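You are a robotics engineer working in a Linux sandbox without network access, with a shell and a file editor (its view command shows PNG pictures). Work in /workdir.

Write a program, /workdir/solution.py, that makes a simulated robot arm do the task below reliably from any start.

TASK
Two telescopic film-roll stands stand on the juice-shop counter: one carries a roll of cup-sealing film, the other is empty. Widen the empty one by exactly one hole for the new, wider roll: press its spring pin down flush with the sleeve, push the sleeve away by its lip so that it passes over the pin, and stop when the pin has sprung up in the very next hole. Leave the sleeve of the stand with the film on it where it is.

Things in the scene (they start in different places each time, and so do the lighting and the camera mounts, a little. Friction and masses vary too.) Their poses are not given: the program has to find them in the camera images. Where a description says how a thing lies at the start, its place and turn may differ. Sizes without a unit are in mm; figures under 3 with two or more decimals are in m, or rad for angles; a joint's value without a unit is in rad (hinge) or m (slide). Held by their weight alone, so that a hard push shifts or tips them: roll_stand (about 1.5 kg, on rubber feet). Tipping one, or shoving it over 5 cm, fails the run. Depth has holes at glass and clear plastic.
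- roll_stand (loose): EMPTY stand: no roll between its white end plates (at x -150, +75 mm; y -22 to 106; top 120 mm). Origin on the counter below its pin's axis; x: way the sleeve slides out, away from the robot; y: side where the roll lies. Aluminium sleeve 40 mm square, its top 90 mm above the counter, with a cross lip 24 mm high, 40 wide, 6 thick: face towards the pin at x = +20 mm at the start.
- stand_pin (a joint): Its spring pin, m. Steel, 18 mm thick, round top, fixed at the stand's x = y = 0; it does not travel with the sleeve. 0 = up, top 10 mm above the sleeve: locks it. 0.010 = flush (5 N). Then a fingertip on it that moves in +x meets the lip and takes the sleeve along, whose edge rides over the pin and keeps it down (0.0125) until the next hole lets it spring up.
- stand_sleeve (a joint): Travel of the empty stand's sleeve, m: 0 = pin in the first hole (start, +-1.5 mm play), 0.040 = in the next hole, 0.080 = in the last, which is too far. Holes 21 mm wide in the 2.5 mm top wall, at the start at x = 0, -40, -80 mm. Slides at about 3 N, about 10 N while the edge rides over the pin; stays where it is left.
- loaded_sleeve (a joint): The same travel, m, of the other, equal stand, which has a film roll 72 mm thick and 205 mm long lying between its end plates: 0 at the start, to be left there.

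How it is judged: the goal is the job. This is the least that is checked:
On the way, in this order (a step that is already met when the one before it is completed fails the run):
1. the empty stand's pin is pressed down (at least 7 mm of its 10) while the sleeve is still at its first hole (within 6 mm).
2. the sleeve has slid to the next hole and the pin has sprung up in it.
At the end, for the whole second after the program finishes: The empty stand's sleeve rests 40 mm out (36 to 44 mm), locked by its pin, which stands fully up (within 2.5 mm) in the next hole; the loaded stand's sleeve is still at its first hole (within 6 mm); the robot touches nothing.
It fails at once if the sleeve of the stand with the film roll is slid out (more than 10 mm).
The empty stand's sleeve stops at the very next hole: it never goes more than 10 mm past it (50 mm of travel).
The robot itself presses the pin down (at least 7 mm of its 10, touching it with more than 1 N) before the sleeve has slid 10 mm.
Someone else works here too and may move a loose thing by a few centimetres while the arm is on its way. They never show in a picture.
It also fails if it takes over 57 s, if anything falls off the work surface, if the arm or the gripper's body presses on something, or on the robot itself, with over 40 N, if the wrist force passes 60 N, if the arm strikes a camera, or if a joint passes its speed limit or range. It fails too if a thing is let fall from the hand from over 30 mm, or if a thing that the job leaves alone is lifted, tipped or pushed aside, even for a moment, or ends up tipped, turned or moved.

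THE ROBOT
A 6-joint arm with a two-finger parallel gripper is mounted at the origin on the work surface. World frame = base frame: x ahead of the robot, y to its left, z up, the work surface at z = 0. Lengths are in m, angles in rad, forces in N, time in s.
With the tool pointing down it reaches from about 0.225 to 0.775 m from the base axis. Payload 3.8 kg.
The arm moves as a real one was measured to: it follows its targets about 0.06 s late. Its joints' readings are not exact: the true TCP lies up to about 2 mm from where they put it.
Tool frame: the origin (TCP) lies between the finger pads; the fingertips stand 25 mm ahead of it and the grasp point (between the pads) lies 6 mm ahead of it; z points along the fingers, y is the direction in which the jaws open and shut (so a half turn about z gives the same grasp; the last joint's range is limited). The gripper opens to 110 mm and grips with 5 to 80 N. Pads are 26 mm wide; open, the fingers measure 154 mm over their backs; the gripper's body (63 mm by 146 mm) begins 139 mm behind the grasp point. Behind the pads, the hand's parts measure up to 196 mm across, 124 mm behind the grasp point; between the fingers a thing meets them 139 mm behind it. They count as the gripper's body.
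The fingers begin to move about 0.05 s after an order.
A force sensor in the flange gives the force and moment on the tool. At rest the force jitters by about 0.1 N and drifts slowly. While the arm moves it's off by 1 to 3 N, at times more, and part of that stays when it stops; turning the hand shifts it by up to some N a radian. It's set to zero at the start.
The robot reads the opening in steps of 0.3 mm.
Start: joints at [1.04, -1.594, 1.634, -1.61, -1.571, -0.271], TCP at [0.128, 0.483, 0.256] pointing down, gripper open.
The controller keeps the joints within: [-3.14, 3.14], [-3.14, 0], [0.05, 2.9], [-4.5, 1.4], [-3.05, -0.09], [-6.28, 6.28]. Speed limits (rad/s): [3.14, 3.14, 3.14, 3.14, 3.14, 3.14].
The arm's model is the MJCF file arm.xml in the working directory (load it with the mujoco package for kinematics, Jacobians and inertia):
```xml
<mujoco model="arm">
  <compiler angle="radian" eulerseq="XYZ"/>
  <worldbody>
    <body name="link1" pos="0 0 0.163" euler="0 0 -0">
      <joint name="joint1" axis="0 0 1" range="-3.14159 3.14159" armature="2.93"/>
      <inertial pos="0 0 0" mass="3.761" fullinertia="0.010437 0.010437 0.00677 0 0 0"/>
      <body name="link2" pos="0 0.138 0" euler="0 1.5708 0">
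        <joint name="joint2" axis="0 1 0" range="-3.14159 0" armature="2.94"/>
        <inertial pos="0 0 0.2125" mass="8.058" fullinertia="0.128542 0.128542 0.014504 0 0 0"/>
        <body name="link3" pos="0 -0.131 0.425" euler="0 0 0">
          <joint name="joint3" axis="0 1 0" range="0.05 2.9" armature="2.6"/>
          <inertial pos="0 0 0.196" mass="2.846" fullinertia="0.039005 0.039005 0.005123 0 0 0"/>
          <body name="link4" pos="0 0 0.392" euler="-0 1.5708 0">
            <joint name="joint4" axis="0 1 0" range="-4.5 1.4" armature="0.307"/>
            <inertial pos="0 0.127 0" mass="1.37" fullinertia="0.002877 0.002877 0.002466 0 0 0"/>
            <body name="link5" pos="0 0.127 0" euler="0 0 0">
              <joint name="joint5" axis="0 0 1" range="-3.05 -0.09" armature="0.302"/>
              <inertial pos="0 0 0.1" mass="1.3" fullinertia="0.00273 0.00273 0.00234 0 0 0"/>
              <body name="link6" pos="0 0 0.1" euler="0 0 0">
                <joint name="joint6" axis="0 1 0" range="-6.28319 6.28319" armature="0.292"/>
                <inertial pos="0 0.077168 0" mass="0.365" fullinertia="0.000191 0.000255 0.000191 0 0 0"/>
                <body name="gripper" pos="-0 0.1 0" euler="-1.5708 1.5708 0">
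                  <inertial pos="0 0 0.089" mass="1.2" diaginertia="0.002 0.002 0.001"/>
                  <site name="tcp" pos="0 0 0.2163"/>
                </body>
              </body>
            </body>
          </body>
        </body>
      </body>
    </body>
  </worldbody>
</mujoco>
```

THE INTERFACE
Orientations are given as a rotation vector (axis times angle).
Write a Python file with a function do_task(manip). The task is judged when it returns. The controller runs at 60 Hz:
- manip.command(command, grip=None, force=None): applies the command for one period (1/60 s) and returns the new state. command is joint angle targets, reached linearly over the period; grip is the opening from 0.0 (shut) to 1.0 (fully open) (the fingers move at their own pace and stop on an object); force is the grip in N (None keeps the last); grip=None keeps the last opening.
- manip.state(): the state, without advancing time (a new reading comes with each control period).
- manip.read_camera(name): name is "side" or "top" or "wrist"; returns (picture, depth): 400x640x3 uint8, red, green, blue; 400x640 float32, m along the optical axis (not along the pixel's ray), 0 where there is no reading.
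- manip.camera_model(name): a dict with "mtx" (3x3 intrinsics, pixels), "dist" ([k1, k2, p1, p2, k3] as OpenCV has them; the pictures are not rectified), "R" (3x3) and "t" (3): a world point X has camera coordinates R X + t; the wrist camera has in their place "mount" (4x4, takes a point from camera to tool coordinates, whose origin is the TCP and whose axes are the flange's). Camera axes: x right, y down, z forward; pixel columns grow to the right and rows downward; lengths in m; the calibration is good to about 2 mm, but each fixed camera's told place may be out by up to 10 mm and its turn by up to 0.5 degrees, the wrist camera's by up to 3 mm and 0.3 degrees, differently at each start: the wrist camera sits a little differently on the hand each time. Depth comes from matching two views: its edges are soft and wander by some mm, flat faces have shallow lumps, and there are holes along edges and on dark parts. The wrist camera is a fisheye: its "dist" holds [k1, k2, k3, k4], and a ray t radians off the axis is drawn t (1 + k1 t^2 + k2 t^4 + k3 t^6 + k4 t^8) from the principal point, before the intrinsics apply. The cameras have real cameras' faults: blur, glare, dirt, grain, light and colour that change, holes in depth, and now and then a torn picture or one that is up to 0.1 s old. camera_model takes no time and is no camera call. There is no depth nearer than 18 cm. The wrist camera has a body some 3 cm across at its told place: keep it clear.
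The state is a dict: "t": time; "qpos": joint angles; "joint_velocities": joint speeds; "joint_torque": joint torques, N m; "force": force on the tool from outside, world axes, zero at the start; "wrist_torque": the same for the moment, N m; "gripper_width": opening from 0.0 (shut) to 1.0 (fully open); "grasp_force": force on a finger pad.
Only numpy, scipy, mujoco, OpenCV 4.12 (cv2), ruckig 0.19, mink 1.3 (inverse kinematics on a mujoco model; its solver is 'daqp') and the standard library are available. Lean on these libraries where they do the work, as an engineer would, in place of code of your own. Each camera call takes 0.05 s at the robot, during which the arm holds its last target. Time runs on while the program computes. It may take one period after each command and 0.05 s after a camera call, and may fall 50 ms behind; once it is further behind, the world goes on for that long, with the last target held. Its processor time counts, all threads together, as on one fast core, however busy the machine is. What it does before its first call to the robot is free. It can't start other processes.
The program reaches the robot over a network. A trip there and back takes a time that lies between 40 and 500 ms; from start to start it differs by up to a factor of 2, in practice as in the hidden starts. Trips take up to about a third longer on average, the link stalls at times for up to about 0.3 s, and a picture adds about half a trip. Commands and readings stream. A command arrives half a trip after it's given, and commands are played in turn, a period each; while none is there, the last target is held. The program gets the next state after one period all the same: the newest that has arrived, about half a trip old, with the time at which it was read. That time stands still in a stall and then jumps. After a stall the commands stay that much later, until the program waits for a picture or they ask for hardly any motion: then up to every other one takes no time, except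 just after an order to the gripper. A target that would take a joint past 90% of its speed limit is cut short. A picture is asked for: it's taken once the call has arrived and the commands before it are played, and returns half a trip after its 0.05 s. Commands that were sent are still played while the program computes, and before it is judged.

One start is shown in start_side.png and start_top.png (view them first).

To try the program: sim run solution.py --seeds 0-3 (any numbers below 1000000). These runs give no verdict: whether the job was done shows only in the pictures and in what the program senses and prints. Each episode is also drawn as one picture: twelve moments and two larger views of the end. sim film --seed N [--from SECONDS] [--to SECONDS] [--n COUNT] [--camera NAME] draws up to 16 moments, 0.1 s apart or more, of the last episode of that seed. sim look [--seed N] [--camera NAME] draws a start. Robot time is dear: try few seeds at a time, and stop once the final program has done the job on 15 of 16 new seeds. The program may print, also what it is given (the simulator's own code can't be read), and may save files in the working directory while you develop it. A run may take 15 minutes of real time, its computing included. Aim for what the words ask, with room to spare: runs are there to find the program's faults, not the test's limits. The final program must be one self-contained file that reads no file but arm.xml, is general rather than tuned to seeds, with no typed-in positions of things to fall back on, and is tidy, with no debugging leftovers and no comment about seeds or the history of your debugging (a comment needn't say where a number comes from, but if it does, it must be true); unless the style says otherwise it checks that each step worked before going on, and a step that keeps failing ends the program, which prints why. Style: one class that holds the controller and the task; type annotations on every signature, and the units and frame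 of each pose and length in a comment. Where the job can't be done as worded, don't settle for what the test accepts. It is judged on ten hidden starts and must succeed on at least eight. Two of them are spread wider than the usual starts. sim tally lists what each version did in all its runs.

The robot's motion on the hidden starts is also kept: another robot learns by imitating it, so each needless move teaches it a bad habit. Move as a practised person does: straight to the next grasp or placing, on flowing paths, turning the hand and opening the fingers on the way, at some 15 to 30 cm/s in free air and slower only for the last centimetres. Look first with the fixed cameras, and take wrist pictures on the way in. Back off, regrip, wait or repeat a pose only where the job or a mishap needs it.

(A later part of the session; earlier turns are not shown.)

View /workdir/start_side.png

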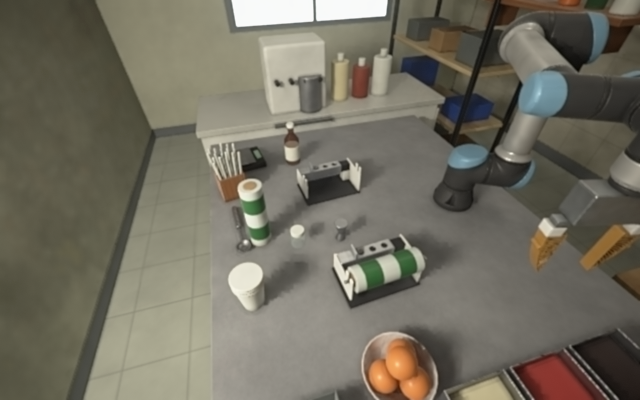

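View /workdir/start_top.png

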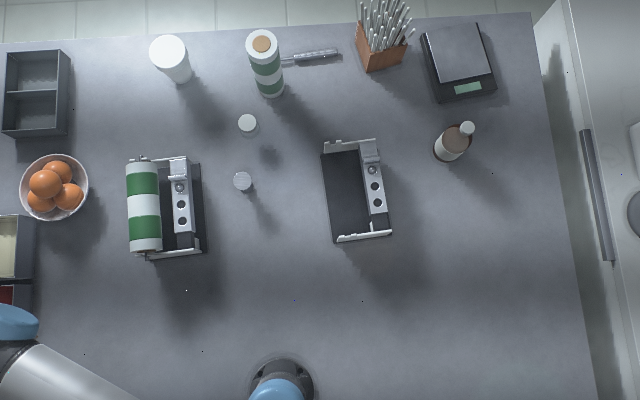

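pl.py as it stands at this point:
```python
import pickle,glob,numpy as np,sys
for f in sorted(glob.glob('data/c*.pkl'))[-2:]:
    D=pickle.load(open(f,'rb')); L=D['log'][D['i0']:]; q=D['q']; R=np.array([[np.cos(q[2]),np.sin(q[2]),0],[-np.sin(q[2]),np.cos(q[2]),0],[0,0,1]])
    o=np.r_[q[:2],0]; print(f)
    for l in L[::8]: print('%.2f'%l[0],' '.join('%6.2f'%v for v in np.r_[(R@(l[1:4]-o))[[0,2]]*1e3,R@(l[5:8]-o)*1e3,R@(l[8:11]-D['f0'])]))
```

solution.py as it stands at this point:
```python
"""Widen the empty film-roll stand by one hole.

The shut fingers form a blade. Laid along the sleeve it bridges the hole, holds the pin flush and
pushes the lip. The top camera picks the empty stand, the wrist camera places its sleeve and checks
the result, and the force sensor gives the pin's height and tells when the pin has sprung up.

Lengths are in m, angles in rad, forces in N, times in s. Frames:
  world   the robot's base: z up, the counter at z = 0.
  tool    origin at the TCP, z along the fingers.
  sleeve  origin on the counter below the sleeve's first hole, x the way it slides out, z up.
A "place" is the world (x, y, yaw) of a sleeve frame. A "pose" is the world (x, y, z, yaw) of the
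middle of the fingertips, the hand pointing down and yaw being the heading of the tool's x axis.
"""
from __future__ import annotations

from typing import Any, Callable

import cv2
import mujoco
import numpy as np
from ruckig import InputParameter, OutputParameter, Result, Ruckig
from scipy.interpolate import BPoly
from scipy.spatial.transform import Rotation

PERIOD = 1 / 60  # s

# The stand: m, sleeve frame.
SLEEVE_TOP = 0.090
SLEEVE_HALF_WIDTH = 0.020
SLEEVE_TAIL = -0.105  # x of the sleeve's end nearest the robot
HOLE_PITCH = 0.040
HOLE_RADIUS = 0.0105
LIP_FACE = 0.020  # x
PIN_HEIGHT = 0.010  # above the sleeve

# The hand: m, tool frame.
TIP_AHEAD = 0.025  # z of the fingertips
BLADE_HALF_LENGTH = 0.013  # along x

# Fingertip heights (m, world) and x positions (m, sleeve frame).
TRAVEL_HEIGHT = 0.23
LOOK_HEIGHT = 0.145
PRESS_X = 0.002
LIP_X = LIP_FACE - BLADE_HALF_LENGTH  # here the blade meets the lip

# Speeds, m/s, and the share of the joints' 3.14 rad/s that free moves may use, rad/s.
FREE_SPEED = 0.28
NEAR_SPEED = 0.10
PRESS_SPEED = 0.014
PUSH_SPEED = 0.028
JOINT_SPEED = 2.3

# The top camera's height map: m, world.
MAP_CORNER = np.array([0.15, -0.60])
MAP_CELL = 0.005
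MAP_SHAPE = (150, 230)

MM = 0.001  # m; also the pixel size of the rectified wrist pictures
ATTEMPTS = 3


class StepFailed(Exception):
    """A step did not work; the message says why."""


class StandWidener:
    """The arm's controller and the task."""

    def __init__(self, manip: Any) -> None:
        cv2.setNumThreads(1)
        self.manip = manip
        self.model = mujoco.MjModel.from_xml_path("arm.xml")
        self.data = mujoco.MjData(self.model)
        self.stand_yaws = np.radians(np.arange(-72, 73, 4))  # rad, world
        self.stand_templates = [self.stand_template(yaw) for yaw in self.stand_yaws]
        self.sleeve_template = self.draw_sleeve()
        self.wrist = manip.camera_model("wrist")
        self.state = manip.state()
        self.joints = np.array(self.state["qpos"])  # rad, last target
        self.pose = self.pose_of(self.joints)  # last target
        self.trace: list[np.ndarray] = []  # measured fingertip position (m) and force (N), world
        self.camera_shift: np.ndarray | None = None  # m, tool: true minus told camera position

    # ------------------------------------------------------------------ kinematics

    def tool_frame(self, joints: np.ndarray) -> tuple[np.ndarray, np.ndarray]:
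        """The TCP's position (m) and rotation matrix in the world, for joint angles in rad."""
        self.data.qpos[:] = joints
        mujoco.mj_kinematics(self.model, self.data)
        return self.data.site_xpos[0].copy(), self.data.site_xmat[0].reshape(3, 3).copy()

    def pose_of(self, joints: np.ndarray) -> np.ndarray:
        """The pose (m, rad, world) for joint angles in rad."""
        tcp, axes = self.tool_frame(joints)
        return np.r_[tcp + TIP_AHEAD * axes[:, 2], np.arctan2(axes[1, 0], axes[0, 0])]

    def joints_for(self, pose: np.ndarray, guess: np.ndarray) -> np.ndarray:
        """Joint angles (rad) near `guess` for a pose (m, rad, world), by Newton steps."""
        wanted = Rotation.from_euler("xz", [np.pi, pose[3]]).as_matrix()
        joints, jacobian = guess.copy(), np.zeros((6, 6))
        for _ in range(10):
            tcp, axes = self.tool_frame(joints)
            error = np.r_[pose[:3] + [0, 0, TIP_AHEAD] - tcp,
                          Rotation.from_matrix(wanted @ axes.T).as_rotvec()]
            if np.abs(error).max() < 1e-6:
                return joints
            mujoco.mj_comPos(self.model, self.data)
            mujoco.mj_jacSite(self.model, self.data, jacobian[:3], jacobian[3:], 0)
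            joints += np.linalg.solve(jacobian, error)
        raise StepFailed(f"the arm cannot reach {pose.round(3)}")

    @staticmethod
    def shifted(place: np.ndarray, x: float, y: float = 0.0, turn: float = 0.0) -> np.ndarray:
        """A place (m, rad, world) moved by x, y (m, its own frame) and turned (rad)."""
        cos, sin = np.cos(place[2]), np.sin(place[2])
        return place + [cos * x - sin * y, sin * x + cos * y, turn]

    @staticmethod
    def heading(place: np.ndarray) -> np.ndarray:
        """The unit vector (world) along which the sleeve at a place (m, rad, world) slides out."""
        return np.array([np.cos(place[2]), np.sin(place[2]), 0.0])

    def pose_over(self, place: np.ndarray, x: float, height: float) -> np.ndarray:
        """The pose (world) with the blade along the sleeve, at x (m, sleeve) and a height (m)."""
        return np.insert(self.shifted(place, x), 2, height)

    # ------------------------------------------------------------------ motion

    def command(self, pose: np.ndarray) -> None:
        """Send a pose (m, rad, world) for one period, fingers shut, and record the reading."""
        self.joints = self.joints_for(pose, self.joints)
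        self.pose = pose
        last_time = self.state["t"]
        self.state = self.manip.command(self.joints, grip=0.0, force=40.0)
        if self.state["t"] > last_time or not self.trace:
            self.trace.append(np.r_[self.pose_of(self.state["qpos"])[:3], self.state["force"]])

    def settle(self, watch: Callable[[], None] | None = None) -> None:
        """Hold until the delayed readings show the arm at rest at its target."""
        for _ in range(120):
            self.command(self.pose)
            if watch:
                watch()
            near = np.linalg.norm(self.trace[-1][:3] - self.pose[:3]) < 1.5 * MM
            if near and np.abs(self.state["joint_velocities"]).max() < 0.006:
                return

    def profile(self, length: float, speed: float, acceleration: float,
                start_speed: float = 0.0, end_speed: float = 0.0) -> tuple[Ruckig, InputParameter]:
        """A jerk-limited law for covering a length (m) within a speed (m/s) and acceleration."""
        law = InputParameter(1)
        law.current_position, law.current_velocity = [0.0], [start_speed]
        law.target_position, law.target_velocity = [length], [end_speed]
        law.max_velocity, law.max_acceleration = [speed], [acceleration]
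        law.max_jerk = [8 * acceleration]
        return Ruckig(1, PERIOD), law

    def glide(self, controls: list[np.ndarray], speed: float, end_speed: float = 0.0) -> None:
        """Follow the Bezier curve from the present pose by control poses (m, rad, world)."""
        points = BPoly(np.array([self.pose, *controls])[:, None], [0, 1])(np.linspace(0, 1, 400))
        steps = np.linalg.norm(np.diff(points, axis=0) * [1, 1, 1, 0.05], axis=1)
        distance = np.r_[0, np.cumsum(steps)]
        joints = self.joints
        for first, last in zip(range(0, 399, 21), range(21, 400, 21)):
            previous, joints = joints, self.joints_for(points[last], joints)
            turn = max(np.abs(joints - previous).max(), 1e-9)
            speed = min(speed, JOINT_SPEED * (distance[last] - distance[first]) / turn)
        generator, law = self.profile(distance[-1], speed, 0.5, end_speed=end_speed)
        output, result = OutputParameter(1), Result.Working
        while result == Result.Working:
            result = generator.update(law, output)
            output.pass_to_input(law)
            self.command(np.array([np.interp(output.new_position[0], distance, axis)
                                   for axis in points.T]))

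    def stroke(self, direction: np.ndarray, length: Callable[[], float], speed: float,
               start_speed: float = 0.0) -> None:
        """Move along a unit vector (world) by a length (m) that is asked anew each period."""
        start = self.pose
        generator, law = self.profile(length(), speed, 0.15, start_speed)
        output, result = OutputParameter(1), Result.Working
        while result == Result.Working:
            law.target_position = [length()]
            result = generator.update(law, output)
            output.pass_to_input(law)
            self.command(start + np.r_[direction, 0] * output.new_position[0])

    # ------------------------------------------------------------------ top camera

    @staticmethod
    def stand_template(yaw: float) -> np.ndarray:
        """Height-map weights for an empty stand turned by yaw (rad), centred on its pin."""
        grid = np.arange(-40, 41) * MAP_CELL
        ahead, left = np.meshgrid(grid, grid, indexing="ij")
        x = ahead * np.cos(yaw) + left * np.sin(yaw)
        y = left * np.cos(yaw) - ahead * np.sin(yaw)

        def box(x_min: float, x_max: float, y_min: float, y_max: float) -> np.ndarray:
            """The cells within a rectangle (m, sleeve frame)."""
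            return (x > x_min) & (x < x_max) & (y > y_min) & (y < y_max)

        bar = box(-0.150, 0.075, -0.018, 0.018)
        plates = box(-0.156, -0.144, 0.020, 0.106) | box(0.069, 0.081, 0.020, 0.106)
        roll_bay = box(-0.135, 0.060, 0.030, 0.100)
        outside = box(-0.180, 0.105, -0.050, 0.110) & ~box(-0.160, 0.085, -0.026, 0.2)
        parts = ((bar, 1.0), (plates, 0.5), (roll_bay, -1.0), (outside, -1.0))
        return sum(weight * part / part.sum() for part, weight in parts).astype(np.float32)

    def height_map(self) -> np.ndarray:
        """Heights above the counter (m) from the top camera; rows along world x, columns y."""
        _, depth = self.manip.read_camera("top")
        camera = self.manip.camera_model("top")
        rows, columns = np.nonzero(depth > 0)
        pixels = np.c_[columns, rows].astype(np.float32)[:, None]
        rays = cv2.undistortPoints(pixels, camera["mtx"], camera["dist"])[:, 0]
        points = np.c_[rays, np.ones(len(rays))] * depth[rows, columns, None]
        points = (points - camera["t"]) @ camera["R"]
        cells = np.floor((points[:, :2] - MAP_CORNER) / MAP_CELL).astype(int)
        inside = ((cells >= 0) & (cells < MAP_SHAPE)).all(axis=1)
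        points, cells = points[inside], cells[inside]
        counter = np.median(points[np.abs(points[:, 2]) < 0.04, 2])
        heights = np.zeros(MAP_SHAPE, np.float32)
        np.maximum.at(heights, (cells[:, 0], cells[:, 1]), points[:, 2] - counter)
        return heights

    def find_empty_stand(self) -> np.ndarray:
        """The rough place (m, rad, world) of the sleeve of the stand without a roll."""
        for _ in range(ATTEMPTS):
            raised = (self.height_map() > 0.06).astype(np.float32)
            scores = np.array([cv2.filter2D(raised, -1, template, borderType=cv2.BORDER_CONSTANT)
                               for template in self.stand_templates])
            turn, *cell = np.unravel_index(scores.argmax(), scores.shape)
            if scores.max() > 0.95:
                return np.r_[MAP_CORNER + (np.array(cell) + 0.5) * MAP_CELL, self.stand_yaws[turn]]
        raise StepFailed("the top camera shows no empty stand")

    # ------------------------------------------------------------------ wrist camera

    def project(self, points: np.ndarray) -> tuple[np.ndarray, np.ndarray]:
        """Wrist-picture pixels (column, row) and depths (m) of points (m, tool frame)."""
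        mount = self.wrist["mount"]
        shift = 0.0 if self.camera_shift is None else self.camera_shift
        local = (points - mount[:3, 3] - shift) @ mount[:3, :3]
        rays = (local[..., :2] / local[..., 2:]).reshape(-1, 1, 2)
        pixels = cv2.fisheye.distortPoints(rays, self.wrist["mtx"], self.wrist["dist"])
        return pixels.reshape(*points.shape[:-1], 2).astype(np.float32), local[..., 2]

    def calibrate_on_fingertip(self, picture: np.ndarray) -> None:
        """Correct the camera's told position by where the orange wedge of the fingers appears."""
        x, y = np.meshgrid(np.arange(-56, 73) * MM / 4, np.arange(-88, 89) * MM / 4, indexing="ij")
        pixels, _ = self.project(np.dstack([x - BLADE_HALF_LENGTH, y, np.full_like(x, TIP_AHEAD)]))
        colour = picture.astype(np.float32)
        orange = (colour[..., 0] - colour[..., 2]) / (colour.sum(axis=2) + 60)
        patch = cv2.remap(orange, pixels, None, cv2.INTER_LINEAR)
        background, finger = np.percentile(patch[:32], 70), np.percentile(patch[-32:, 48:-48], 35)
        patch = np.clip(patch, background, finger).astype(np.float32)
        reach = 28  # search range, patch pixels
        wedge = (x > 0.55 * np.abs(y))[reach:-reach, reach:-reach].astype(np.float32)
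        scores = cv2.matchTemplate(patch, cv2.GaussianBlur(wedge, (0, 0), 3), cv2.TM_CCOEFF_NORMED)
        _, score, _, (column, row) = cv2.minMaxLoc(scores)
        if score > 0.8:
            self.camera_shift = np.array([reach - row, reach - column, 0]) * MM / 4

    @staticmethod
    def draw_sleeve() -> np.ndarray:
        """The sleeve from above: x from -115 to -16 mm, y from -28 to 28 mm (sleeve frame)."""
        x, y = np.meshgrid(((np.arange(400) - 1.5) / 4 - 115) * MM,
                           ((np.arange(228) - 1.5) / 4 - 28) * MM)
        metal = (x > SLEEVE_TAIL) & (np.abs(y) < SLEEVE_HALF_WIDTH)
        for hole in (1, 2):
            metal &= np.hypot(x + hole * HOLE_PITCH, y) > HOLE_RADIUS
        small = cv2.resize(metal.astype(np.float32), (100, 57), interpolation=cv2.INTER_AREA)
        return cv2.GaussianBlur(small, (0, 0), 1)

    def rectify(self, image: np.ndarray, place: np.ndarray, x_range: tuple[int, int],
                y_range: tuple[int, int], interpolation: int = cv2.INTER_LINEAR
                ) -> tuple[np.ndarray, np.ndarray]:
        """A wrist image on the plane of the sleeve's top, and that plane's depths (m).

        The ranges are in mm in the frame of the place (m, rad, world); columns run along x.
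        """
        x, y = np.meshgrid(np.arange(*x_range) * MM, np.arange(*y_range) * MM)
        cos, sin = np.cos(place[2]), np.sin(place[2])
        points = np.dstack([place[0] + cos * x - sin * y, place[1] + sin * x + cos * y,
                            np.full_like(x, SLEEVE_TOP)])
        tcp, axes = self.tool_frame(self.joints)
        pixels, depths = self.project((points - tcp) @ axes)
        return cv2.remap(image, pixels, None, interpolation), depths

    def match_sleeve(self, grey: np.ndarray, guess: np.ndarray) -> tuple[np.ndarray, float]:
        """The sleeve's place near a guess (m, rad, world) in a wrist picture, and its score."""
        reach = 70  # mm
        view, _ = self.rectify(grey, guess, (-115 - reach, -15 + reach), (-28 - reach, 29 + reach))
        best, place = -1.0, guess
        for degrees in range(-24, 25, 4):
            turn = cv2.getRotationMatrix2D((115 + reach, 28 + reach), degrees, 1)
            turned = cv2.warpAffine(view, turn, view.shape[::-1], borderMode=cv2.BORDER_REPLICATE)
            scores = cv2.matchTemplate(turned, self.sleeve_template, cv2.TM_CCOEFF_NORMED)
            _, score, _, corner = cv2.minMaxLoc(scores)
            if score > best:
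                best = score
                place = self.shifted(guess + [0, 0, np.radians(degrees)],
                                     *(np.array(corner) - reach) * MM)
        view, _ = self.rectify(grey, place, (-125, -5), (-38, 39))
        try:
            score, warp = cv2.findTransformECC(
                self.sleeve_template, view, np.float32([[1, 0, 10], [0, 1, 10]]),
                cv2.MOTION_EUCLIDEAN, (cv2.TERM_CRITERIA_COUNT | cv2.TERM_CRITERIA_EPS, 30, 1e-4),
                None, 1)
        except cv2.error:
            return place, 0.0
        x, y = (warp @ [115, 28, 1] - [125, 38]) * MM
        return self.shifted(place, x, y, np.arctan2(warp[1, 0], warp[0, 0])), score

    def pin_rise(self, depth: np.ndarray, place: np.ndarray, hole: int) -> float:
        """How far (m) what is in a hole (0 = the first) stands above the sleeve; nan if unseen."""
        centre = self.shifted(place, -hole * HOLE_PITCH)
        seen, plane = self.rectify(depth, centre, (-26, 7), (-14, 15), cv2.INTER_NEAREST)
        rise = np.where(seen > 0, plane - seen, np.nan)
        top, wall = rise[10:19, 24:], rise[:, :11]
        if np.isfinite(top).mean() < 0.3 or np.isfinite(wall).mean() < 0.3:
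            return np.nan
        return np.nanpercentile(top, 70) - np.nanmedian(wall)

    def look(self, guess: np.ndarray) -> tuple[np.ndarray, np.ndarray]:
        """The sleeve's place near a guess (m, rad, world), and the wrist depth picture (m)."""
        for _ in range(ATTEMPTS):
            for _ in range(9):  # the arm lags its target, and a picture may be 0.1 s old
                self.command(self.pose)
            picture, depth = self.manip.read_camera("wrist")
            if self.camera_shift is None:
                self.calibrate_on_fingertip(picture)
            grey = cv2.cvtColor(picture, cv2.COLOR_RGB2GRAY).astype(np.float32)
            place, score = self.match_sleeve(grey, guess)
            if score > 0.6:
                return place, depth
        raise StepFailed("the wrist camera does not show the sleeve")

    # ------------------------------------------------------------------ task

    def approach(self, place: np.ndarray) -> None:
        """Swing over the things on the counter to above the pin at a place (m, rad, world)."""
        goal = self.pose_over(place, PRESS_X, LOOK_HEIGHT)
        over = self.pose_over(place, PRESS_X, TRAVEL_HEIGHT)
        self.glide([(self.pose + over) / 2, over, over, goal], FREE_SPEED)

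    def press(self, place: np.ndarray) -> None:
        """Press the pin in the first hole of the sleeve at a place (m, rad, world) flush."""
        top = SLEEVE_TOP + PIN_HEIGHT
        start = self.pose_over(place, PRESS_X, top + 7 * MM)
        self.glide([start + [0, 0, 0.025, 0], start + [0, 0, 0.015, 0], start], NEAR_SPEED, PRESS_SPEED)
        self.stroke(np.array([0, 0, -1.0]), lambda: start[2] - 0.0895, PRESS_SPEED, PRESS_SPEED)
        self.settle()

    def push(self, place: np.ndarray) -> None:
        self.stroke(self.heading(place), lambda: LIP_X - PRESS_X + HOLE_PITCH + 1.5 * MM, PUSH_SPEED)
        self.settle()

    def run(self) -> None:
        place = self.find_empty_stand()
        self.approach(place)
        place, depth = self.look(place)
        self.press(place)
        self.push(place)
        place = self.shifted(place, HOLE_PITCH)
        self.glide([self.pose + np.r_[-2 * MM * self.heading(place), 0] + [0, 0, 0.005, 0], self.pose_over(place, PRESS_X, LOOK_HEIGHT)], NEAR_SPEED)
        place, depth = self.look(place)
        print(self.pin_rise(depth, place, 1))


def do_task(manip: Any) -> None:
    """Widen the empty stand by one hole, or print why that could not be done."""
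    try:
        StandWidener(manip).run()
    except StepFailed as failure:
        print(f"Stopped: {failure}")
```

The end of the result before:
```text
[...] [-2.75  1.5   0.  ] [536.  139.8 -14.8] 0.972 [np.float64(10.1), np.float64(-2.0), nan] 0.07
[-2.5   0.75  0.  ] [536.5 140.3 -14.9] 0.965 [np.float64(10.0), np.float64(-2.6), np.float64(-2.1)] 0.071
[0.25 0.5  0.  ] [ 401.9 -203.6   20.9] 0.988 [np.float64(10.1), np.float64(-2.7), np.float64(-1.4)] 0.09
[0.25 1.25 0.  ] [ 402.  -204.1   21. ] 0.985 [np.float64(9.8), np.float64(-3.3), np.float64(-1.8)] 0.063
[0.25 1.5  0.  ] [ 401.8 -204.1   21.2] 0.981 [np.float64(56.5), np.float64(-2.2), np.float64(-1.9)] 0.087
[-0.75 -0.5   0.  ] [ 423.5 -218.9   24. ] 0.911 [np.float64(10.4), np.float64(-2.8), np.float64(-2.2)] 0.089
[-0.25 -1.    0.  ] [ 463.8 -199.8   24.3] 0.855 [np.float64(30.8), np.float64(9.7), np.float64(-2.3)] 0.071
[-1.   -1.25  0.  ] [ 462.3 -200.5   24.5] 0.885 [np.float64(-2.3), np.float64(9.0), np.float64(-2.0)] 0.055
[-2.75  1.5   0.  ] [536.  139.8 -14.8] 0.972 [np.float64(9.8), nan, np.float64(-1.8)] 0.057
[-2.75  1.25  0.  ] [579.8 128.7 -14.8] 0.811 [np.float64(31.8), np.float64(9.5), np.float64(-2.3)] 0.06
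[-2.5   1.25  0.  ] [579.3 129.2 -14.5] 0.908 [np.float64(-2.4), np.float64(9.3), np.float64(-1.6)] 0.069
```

```bash
cd /workdir; cat > hook.py <<'E'

import pickle as _pk, time as _t
class Dbg(StandWidener):
    def __init__(s,m):
        super().__init__(m); s.L=[]; s.ev=[]; s.pics=[]
        rc=m.read_camera
        class P:
            def __getattr__(_,k): return getattr(m,k)
            def read_camera(_,c):
                r=rc(c); s.pics.append((c,r,s.joints.copy(),m.state()['qpos'],m.state()['t'],m.camera_model(c))); return r
        s.manip=P()
    def command(s,p):
        super().command(p); s.L.append(np.r_[s.state['t'],p,s.trace[-1],np.abs(s.state['joint_velocities']).max()])
    def look(s,g,*a):
        r=super().look(g,*a); s.ev.append(('look',len(s.L),r[0])); print('look t=%.2f'%s.state['t'],((r[0]-g)*[1e3,1e3,57.3]).round(1),'shift',None if s.camera_shift is None else s.camera_shift*1e3,'rise',np.round([s.pin_rise(r[1],r[0],h)*1e3 for h in range(2)],1)); return r
def do_task(manip):
    w=Dbg(manip)
    try: w.run()
    except StepFailed as e: print('Stopped',e)
    finally:
        n=f'data/r{_t.time_ns()}.pkl'; print(n); _pk.dump(dict(L=np.array(w.L),ev=w.ev,pics=w.pics,shift=w.camera_shift),open(n,'wb'))
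E
cat > pl.py <<'E'
import pickle,glob,numpy as np,sys,cv2
o=[]
for f in sorted(glob.glob('data/r*.pkl'))[-int(sys.argv[1]):]:
    D=pickle.load(open(f,'rb'))
    if not D['ev']: continue
    _,i0,q=D['ev'][0]; L=D['L'][i0:]; R=np.array([[np.cos(q[2]),np.sin(q[2]),0],[-np.sin(q[2]),np.cos(q[2]),0],[0,0,1]])
    P=(L[:,5:8]-np.r_[q[:2],0])@R.T*1e3; F=(L[:,8:11]-L[:3,8:11].mean(0))@R.T; k=P[:,0].argmax()+10
    im=np.full((260,1500,3),255,np.uint8)
    for v in range(-14,12,2): cv2.line(im,(0,110-v*10),(1500,110-v*10),(0,0,0) if v==0 else (225,225,225)); cv2.putText(im,str(v),(0,110-v*10),0,.35,(0,0,0))
    zx=lambda z:(120-z)*17+20; xx=lambda x:x*16+660
    for z in range(86,121,2): cv2.line(im,(zx(z),0),(zx(z),260),(225,225,225)); cv2.putText(im,str(z),(zx(z)-8,255),0,.35,(0,0,0))
    for x in range(0,53,2): cv2.line(im,(xx(x),0),(xx(x),260),(225,225,225)); cv2.putText(im,str(x),(xx(x)-8,255),0,.35,(0,0,0))
    j=np.argmax(P[:,0]>P[np.argmax(P[:,2]<95),0]+.8)if 0 else np.argmax((P[:,2]<95)&(P[:,0]>P[np.argmax(P[:,2]<95),0]+.5))
    for c,col in enumerate([(0,0,255),(0,160,0),(255,0,0)]):
        cv2.polylines(im,[np.c_[zx(P[:j,2]),110-10*F[:j,c]].astype(np.int32)],False,col)
        cv2.polylines(im,[np.c_[xx(P[j:k,0]),110-10*F[j:k,c]].astype(np.int32)],False,col)
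    cv2.putText(im,f,(30,20),0,.4,(0,0,0)); o.append(im)
cv2.imwrite('m.png',np.vstack(o))
E
cat solution.py hook.py > dbg.py; sim run dbg.py --seeds 1-4; python pl.py 4
```

View /workdir/m.png

```text
seed 1: ran (11.42 s, 0.08 s of it while the program computed)
  peaks (forces smoothed over 0.04 s; joint_speed as a share of its limit): {'wrist_N': 9.73, 'joint_speed': 0.57}
  printed:
    look t=3.99 [  5.6 -10.3  -0.1] shift [-0.75 -1.5   0.  ] rise [ 9.8 -2.8]
    look t=9.75 [1.4 0.6 0.2] shift [-0.75 -1.5   0.  ] rise [5.  9.4]
    0.009388423676944313
    data/r1799221166367381836.pkl
seed 2: ran (10.81 s, 0.1 s of it while the program computed)
  peaks (forces smoothed over 0.04 s; joint_speed as a share of its limit): {'wrist_N': 9.92, 'joint_speed': 0.45}
  printed:
    look t=3.33 [-6.3  2.7  1.1] shift [-2.75  1.    0.  ] rise [ 9.6 -2.3]
    look t=9.11 [1.2 0.1 0.1] shift [-2.75  1.    0.  ] rise [59.2  9.7]
    0.009656839071864093
    data/r1799221164816494925.pkl
seed 3: ran (12.18 s, 0.08 s of it while the program computed)
  peaks (forces smoothed over 0.04 s; joint_speed as a share of its limit): {'wrist_N': 9.64, 'joint_speed': 0.57}
  printed:
    look t=4.09 [-0.9  8.9  1.1] shift [0.25 1.   0.  ] rise [10.2 -2.3]
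    look t=10.27 [1.9 1.1 0.4] shift [0.25 1.   0.  ] rise [58.4  9.4]
    0.009383853278901778
    data/r1799221167541491292.pkl
seed 4: ran (12.16 s, 0.08 s of it while the program computed)
  peaks (forces smoothed over 0.04 s; joint_speed as a share of its limit): {'wrist_N': 12.55, 'joint_speed': 0.42}
  printed:
    look t=4.49 [11.9  7.   2.4] shift [ 1.75 -0.75  0.  ] rise [83.8 -2.2]
    look t=10.45 [ 2.   0.4 -0. ] shift [ 1.75 -0.75  0.  ] rise [56.1  8.5]
    0.008479593054632861
    data/r1799221167675979425.pkl
seed 1 drawn, picture: /workdir/pics/film_15_1.png
seed 2 drawn, picture: /workdir/pics/film_15_2.png
seed 3 drawn, picture: /workdir/pics/film_15_3.png
seed 4 drawn, picture: /workdir/pics/film_15_4.png
4 run
```

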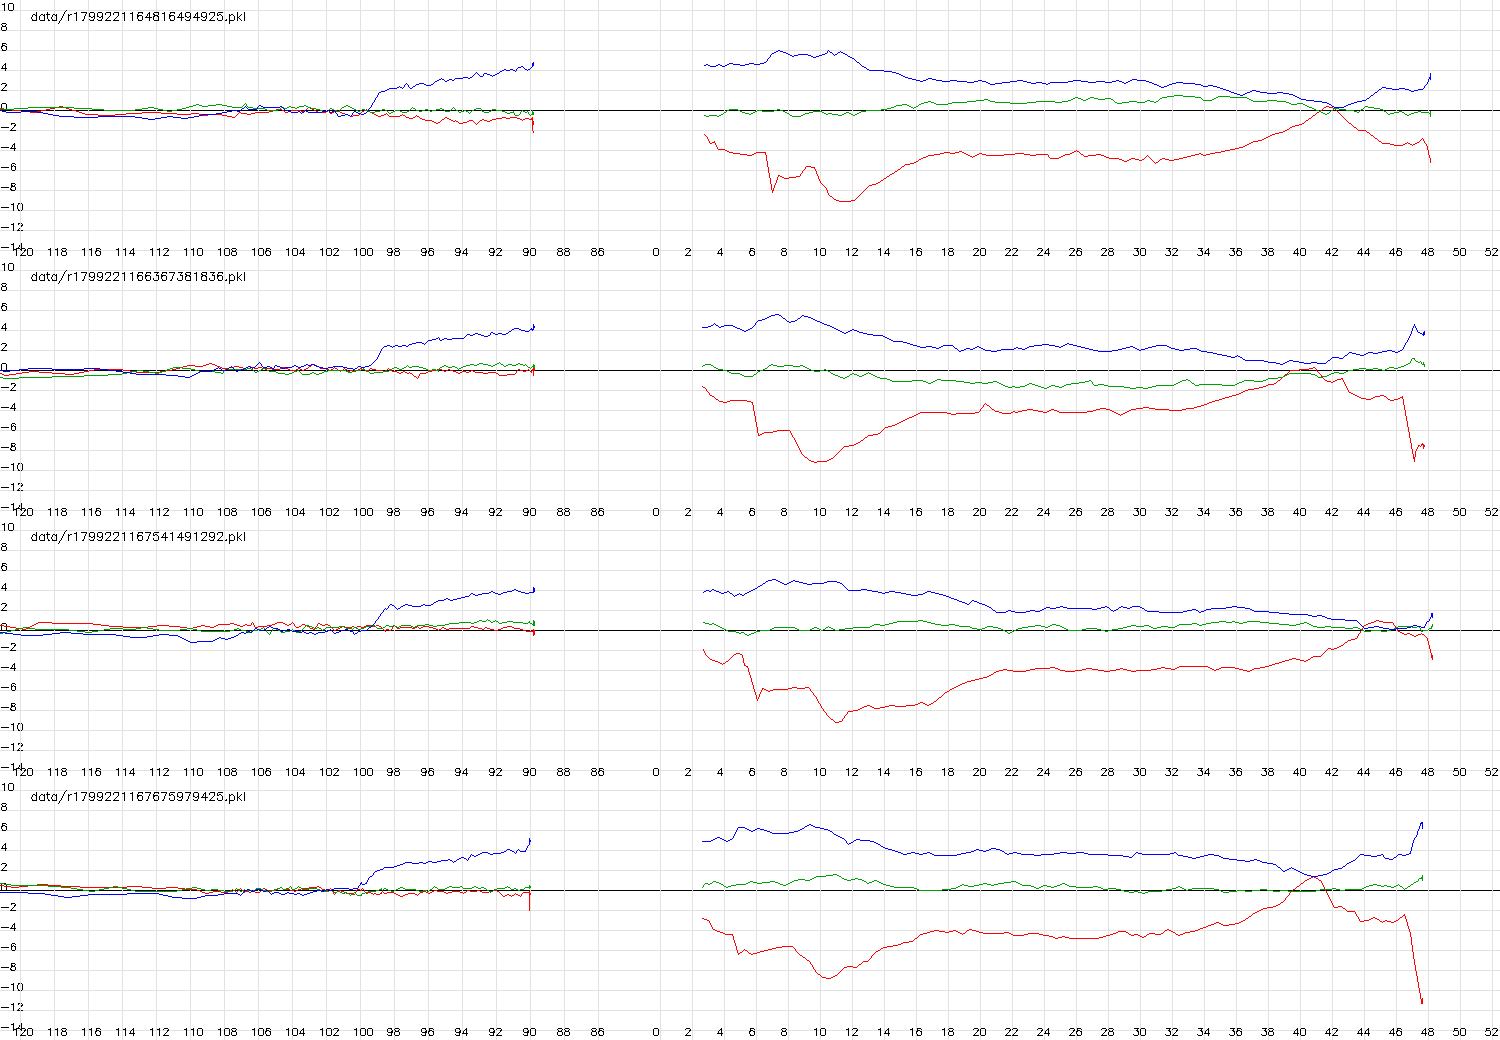

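```bash
cd /workdir; cat > ed.py <<'E'
s=open('solution.py').read()
def between(a,b,new):
    global s
    i=s.index(a); j=s.index(b,i); s=s[:i]+new+s[j:]
between("# Fingertip heights","# Speeds",'''# Fingertip heights (m, world) and x positions (m, sleeve frame).
TRAVEL_HEIGHT = 0.230
LOOK_HEIGHT = 0.145
CHECK_HEIGHT = 0.175  # from here the fingers do not hide the first hole
PRESS_X = 0.001
LIP_X = LIP_FACE - BLADE_HALF_LENGTH  # here the blade meets the lip

# What the hand feels.
PIN_PRELOAD = 2.0  # N, to start the pin moving
PIN_STIFFNESS = 250.0  # N/m
PIN_STROKE = 0.0095  # m, from feeling the pin to meeting the sleeve
BEAR_DOWN = 0.0018  # m, aimed below the sleeve's top to keep the stand from sliding
SLACK_FORCE = 1.5  # N; the sleeve resists less than this only while the pin rises into a hole
SLACK_TO_CENTRE = 0.0043  # m, from the least resistance to the middle of the hole
BLOCKED_FORCE = 7.5  # N; once it is over the pin, the sleeve resists this much only when blocked
COLLISION_FORCE = 25.0  # N

''')
s=s.replace('''        self.camera_shift: np''','''        self.force_zero: np.ndarray | None = None  # N, world; set while contact is being watched
        self.flush_height = SLEEVE_TOP  # m, world: fingertip height at which the pin is flush
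        self.camera_shift: np''')
between('''            self.trace.append(np.r_''',"    # ------------------------------------------------------------------ top camera",'''            self.trace.append(np.r_[self.pose_of(self.state["qpos"])[:3], self.state["force"]])
        if self.force_zero is not None:
            force = np.linalg.norm(self.state["force"] - self.force_zero)
            if force > COLLISION_FORCE:
                raise StepFailed(f"the fingers ran into something ({force:.0f} N)")

    @staticmethod
    def motion_law(speed: float, acceleration: float, start_speed: float) -> InputParameter:
        """Limits (m/s, m/s^2) for a jerk-limited move along a path, starting at a speed (m/s)."""
        law = InputParameter(1)
        law.current_position, law.current_velocity = [0.0], [start_speed]
        law.max_velocity, law.max_acceleration = [speed], [acceleration]
        law.max_jerk = [8 * acceleration]
        return law

    def glide(self, controls: list[np.ndarray], speed: float, end_speed: float = 0.0) -> None:
        """Follow a Bezier curve from the present pose by control poses (m, rad, world), in m/s."""
        points = BPoly(np.array([self.pose, *controls])[:, None], [0, 1])(np.linspace(0, 1, 401))
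        steps = np.linalg.norm(np.diff(points, axis=0) * [1, 1, 1, 0.05], axis=1)
        distance = np.r_[0, np.cumsum(steps)]  # m, a radian of turn counting as 5 cm
        joints = self.joints
        for i in range(20, 401, 20):
            previous, joints = joints, self.joints_for(points[i], joints)
            turn = max(np.abs(joints - previous).max(), 1e-9)
            speed = min(speed, JOINT_SPEED * (distance[i] - distance[i - 20]) / turn)
        law = self.motion_law(speed, 0.5, 0.0)
        law.target_position, law.target_velocity = [distance[-1]], [end_speed]
        generator, output, result = Ruckig(1, PERIOD), OutputParameter(1), Result.Working
        while result == Result.Working:
            result = generator.update(law, output)
            output.pass_to_input(law)
            self.command(np.array([np.interp(output.new_position[0], distance, axis)
                                   for axis in points.T]))

    def stroke(self, path: Callable[[float], np.ndarray], goal: Callable[[], tuple[float, bool]],
               speed: float, start_speed: float = 0.0) -> None:
        """Feel the way along a path, which maps a distance (m) to a pose (m, rad, world).

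        Each period `goal` gives the distance to aim for and whether that is final, so that the
        hand never runs further ahead of the delayed readings than is safe. Speeds are in m/s.
        """
        law = self.motion_law(speed, 0.2, start_speed)
        generator, output, final = Ruckig(1, PERIOD), OutputParameter(1), False
        for _ in range(round(8.0 / PERIOD)):
            if not final:
                distance, final = goal()
                law.target_position = [distance]
            result = generator.update(law, output)
            output.pass_to_input(law)
            self.command(path(output.new_position[0]))
            if final and result != Result.Working:
                return
        raise StepFailed("the hand did not get to the end of its stroke")

''')
between("    def look(self","def do_task",'''    def look(self, guess: np.ndarray) -> tuple[np.ndarray, np.ndarray]:
        """The sleeve's place near a guess (m, rad, world), and the wrist depth picture (m)."""
        for _ in range(ATTEMPTS + 1):
            for _ in range(9):  # the arm lags its target, and a picture may be 0.1 s old
                self.command(self.pose)
            picture, depth = self.manip.read_camera("wrist")
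            if self.camera_shift is None:
                self.calibrate_on_fingertip(picture)
            grey = cv2.cvtColor(picture, cv2.COLOR_RGB2GRAY).astype(np.float32)
            place, score = self.match_sleeve(grey, guess)
            offset = place[:2] - self.pose[:2]
            hidden = offset @ self.heading(place)[:2] > 0.018  # partly behind the fingers
            if score > 0.7 and not hidden and np.linalg.norm(offset) < 0.045:
                return place, depth
            if score > 0.45:
                self.glide([self.pose_over(place, LIP_X, self.pose[2])], FREE_SPEED)
                guess = place
        raise StepFailed("the wrist camera does not show the sleeve")

    # ------------------------------------------------------------------ task

    def approach(self, place: np.ndarray) -> None:
        """Swing over the things on the counter to above the pin at a place (m, rad, world)."""
        goal = self.pose_over(place, LIP_X, LOOK_HEIGHT)
        over = self.pose_over(place, LIP_X, TRAVEL_HEIGHT)
        self.glide([(self.pose + over) / 2, over, over, goal], FREE_SPEED)

    def descend(self, place: np.ndarray, height: float, end_speed: float) -> None:
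        """Come down behind the lip at a place (m, rad, world) to a height (m), ending in m/s."""
        self.force_zero = np.array(self.state["force"])
        heights = (self.pose[2] - 0.008, self.pose[2] - 0.016, height)
        self.glide([self.pose_over(place, PRESS_X, z) for z in heights], NEAR_SPEED, end_speed)

    @staticmethod
    def fit_pin_top(heights: np.ndarray, forces: np.ndarray) -> float:
        """The fingertip height (m, world) at which upward forces (N) show the pin's spring."""
        tops = SLEEVE_TOP + PIN_HEIGHT + np.arange(-4, 3.05, 0.1) * MM
        pressed = tops[:, None] - heights
        springs = (PIN_PRELOAD * np.clip(pressed / MM + 0.5, 0, 1)
                   + PIN_STIFFNESS * np.maximum(pressed, 0))
        best = np.var(forces - springs, axis=1).argmin()
        if not 0.5 < np.polyfit(springs[best], forces, 1)[0] < 2.0:
            raise StepFailed("the pin's spring was not felt")
        return tops[best]

    def press(self, place: np.ndarray) -> None:
        """Press the pin in the first hole of the sleeve at a place (m, rad, world) flush."""
        top = SLEEVE_TOP + PIN_HEIGHT
        first = len(self.trace)
        self.descend(place, top + 6 * MM, PRESS_SPEED)
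        start = self.pose

        def goal() -> tuple[float, bool]:
            """Depth (m) below the start: the nominal one until the pin's top has been felt."""
            trace = np.array(self.trace[first:])
            if trace[-1, 2] > top - 5 * MM:
                return start[2] - SLEEVE_TOP, False
            slow = trace[trace[:, 2] < start[2]]
            if len(slow) < 10:
                raise StepFailed("too few force readings came in")
            self.flush_height = self.fit_pin_top(slow[:, 2], slow[:, 5]) - PIN_STROKE
            self.force_zero = np.median(slow[:8, 3:], axis=0)
            return start[2] - self.flush_height, True

        self.stroke(lambda depth: start - [0, 0, depth, 0], goal, PRESS_SPEED, PRESS_SPEED)

    def push(self, place: np.ndarray, travel: float, bear_down: float) -> None:
        """Push the lip at a place (m, rad, world) until the pin has sprung up in the next hole.

        `travel` (m) is how far that should be; it is further if the stand gives. Once at the lip,
        the fingers aim `bear_down` (m) below the sleeve's top.
        """
        first, heading, gap = len(self.trace), self.heading(place), LIP_X - PRESS_X
        least, most = max(travel - 2 * MM, 2 * MM), travel + 10 * MM
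        aim = least

        def path(distance: float) -> np.ndarray:
            """The pose (world) after a distance (m) along the sleeve."""
            sink = bear_down * np.clip((distance - gap + MM) / (3 * MM), 0, 1)
            return self.pose_over(place, PRESS_X + distance, self.flush_height - sink)

        def goal() -> tuple[float, bool]:
            """Distance (m) to aim for, going by the resistance felt so far."""
            nonlocal aim
            trace = np.array(self.trace[first - 1:])
            pushed = (trace[:, :2] - place[:2]) @ heading[:2] - LIP_X
            resistance = uniform_filter1d((self.force_zero - trace[:, 3:]) @ heading, 3)
            riding = pushed > max(travel - 20 * MM, 2 * MM)
            pushed, resistance = pushed[riding], resistance[riding]
            if not riding.any():
                return gap + max(aim, 6 * MM), False
            if resistance.min() < SLACK_FORCE:
                slackest = pushed[resistance.argmin()]
                aim = min(max(aim, slackest + SLACK_TO_CENTRE), most)
                return gap + aim, pushed[-1] > min(slackest + 1.5 * MM, most - MM)
            if resistance[-1] > BLOCKED_FORCE:
                raise StepFailed("the sleeve is blocked")
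            if pushed[-1] > most - MM:
                raise StepFailed("the pin was not felt to spring up")
            aim = min(max(aim, pushed[-1] + SLACK_TO_CENTRE + 2 * MM), most)
            return gap + aim, False

        self.stroke(path, goal, PUSH_SPEED)

    def withdraw(self) -> np.ndarray:
        """Lift clear of the lip; returns the place (m, rad, world) the sleeve should now be at."""
        self.force_zero = None
        place = self.shifted(self.pose[[0, 1, 3]], -LIP_X)
        self.glide([self.pose + [0, 0, 0.006, 0], self.pose_over(place, LIP_X - 3 * MM, 0.105),
                    self.pose_over(place, LIP_X, CHECK_HEIGHT)], FREE_SPEED)
        return place

    def inspect(self, guess: np.ndarray) -> tuple[np.ndarray, int | None]:
        """The sleeve's place near a guess (m, rad, world), and the hole the pin stands up in."""
        for _ in range(ATTEMPTS):
            place, depth = self.look(guess)
            first, second = (self.pin_rise(depth, place, hole) for hole in (0, 1))
            if 7 * MM < second < 14 * MM:
                return place, 1
            if 7 * MM < first < 14 * MM:
                return place, 0
            if first < 7 * MM and second < 7 * MM:
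                return place, None
            if first > 14 * MM:  # the fingers hide the first hole
                self.glide([self.pose_over(place, LIP_X + 5 * MM, CHECK_HEIGHT)], FREE_SPEED)
            guess = place
        raise StepFailed("the wrist camera does not show where the pin is")

    def run(self) -> None:
        """Do the task, or raise StepFailed."""
        guess = self.find_empty_stand()
        self.approach(guess)
        place, _ = self.look(guess)
        pin, hole = place, 0
        for attempt in range(ATTEMPTS):
            trouble = "the pin is not up in the next hole"
            if hole == 0:
                pin = place
            travel = HOLE_PITCH - (place - pin)[:2] @ self.heading(pin)[:2]
            if travel < -15 * MM:
                raise StepFailed("the sleeve may be past the next hole")
            try:
                if hole == 0:
                    self.press(place)
                else:
                    self.descend(place, self.flush_height, 0.0)
                self.push(place, max(travel, 0.0), BEAR_DOWN + attempt * 0.5 * MM)
            except StepFailed as failure:
                trouble = str(failure)
            place, hole = self.inspect(self.withdraw())
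            if hole == 1:
                print("Done: the pin stands up in the next hole.")
                return
            print(f"Attempt {attempt + 1}: {trouble}.")
        raise StepFailed(f"the stand is not widened after {ATTEMPTS} attempts")


''')
s=s.replace("from scipy.spatial","from scipy.ndimage import uniform_filter1d\nfrom scipy.spatial")
open('solution.py','w').write(s)
E
python ed.py
sed -i "s/^def do_task(manip):/    def push(s,p,*a):\n        print('flush %.1f'%(s.flush_height*1e3))\n        try: super().push(p,*a)\n        except StepFailed as e: print('push:',e); raise\n        finally: print('pushed to %.1f'%(1e3*((s.pose[:2]-p[:2])@s.heading(p)[:2])))\n    def match_sleeve(s,*a):\n        r=super().match_sleeve(*a); print('score %.2f'%r[1],end=' '); return r\ndef do_task(manip):/" hook.py
cat solution.py hook.py > dbg.py; sim run dbg.py --seeds 3-7; python pl.py 5
```

View /workdir/m.png

```text
seed 3: ran (12.02 s, 0.11 s of it while the program computed)
  peaks (forces smoothed over 0.04 s; joint_speed as a share of its limit): {'wrist_N': 14.67, 'joint_speed': 0.56}
  printed:
    score 0.98 look t=4.12 [-1.1  9.3  1.2] shift [0.25 0.5  0.  ] rise [10.3 -2.5]
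    flush 89.5
    pushed to 46.8
    score 0.93 look t=10.14 [ 1.2  0.3 -0.1] shift [0.25 0.5  0.  ] rise [-1.9  9.2]
    Done: the pin stands up in the next hole.
    data/r1799221319839170622.pkl
seed 4: ran (11.89 s, 0.08 s of it while the program computed)
  peaks (forces smoothed over 0.04 s; joint_speed as a share of its limit): {'wrist_N': 13.03, 'joint_speed': 0.42}
  printed:
    score 0.97 look t=4.49 [11.9  7.2  2.3] shift [ 1.75 -1.    0.  ] rise [73.9 -2.3]
    flush 90.2
    pushed to 45.7
    score 0.94 look t=10.20 [2.4 0.4 0.1] shift [ 1.75 -1.    0.  ] rise [-3.8  9.2]
    Done: the pin stands up in the next hole.
    data/r1799221318163000457.pkl
seed 5: ran (12.35 s, 0.11 s of it while the program computed)
  peaks (forces smoothed over 0.04 s; joint_speed as a share of its limit): {'wrist_N': 14.64, 'joint_speed': 0.51}
  printed:
    score 0.97 look t=4.58 [7.6 1.3 3.1] shift [4.5 2.  0. ] rise [12.4 -2.8]
    flush 89.5
    pushed to 45.6
    score 0.93 look t=10.45 [3.5 0.4 0.1] shift [4.5 2.  0. ] rise [-3.4  9.7]
    Done: the pin stands up in the next hole.
    data/r1799221321597318860.pkl
seed 6: ran (10.47 s, 0.11 s of it while the program computed)
  peaks (forces smoothed over 0.04 s; joint_speed as a share of its limit): {'wrist_N': 13.9, 'joint_speed': 0.57}
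  printed:
    score 0.94 look t=3.12 [ 3.9  3.7 -2.1] shift [-0.75  0.5   0.  ] rise [11.1 -2.4]
    flush 89.7
    pushed to 47.0
    score 0.91 look t=8.82 [1.  0.6 0.3] shift [-0.75  0.5   0.  ] rise [-2.4  9.5]
    Done: the pin stands up in the next hole.
    data/r1799221316661433179.pkl
seed 7: ran (10.06 s)
  peaks (forces smoothed over 0.04 s; joint_speed as a share of its limit): {'wrist_N': 14.48, 'joint_speed': 0.61}
  printed:
    score 0.98 look t=2.76 [0.1 4.6 0.7] shift [-0.75 -1.    0.  ] rise [10.3 -2.4]
    flush 89.6
    pushed to 46.8
    score 0.94 look t=8.37 [ 1.3  0.1 -0.1] shift [-0.75 -1.    0.  ] rise [-2.4  9.7]
    Done: the pin stands up in the next hole.
    data/r1799221348229745999.pkl
seed 3 drawn, picture: /workdir/pics/film_20_3.png
seed 4 drawn, picture: /workdir/pics/film_20_4.png
seed 5 drawn, picture: /workdir/pics/film_20_5.png
seed 6 drawn, picture: /workdir/pics/film_20_6.png
seed 7 drawn, picture: /workdir/pics/film_20_7.png
5 run
```

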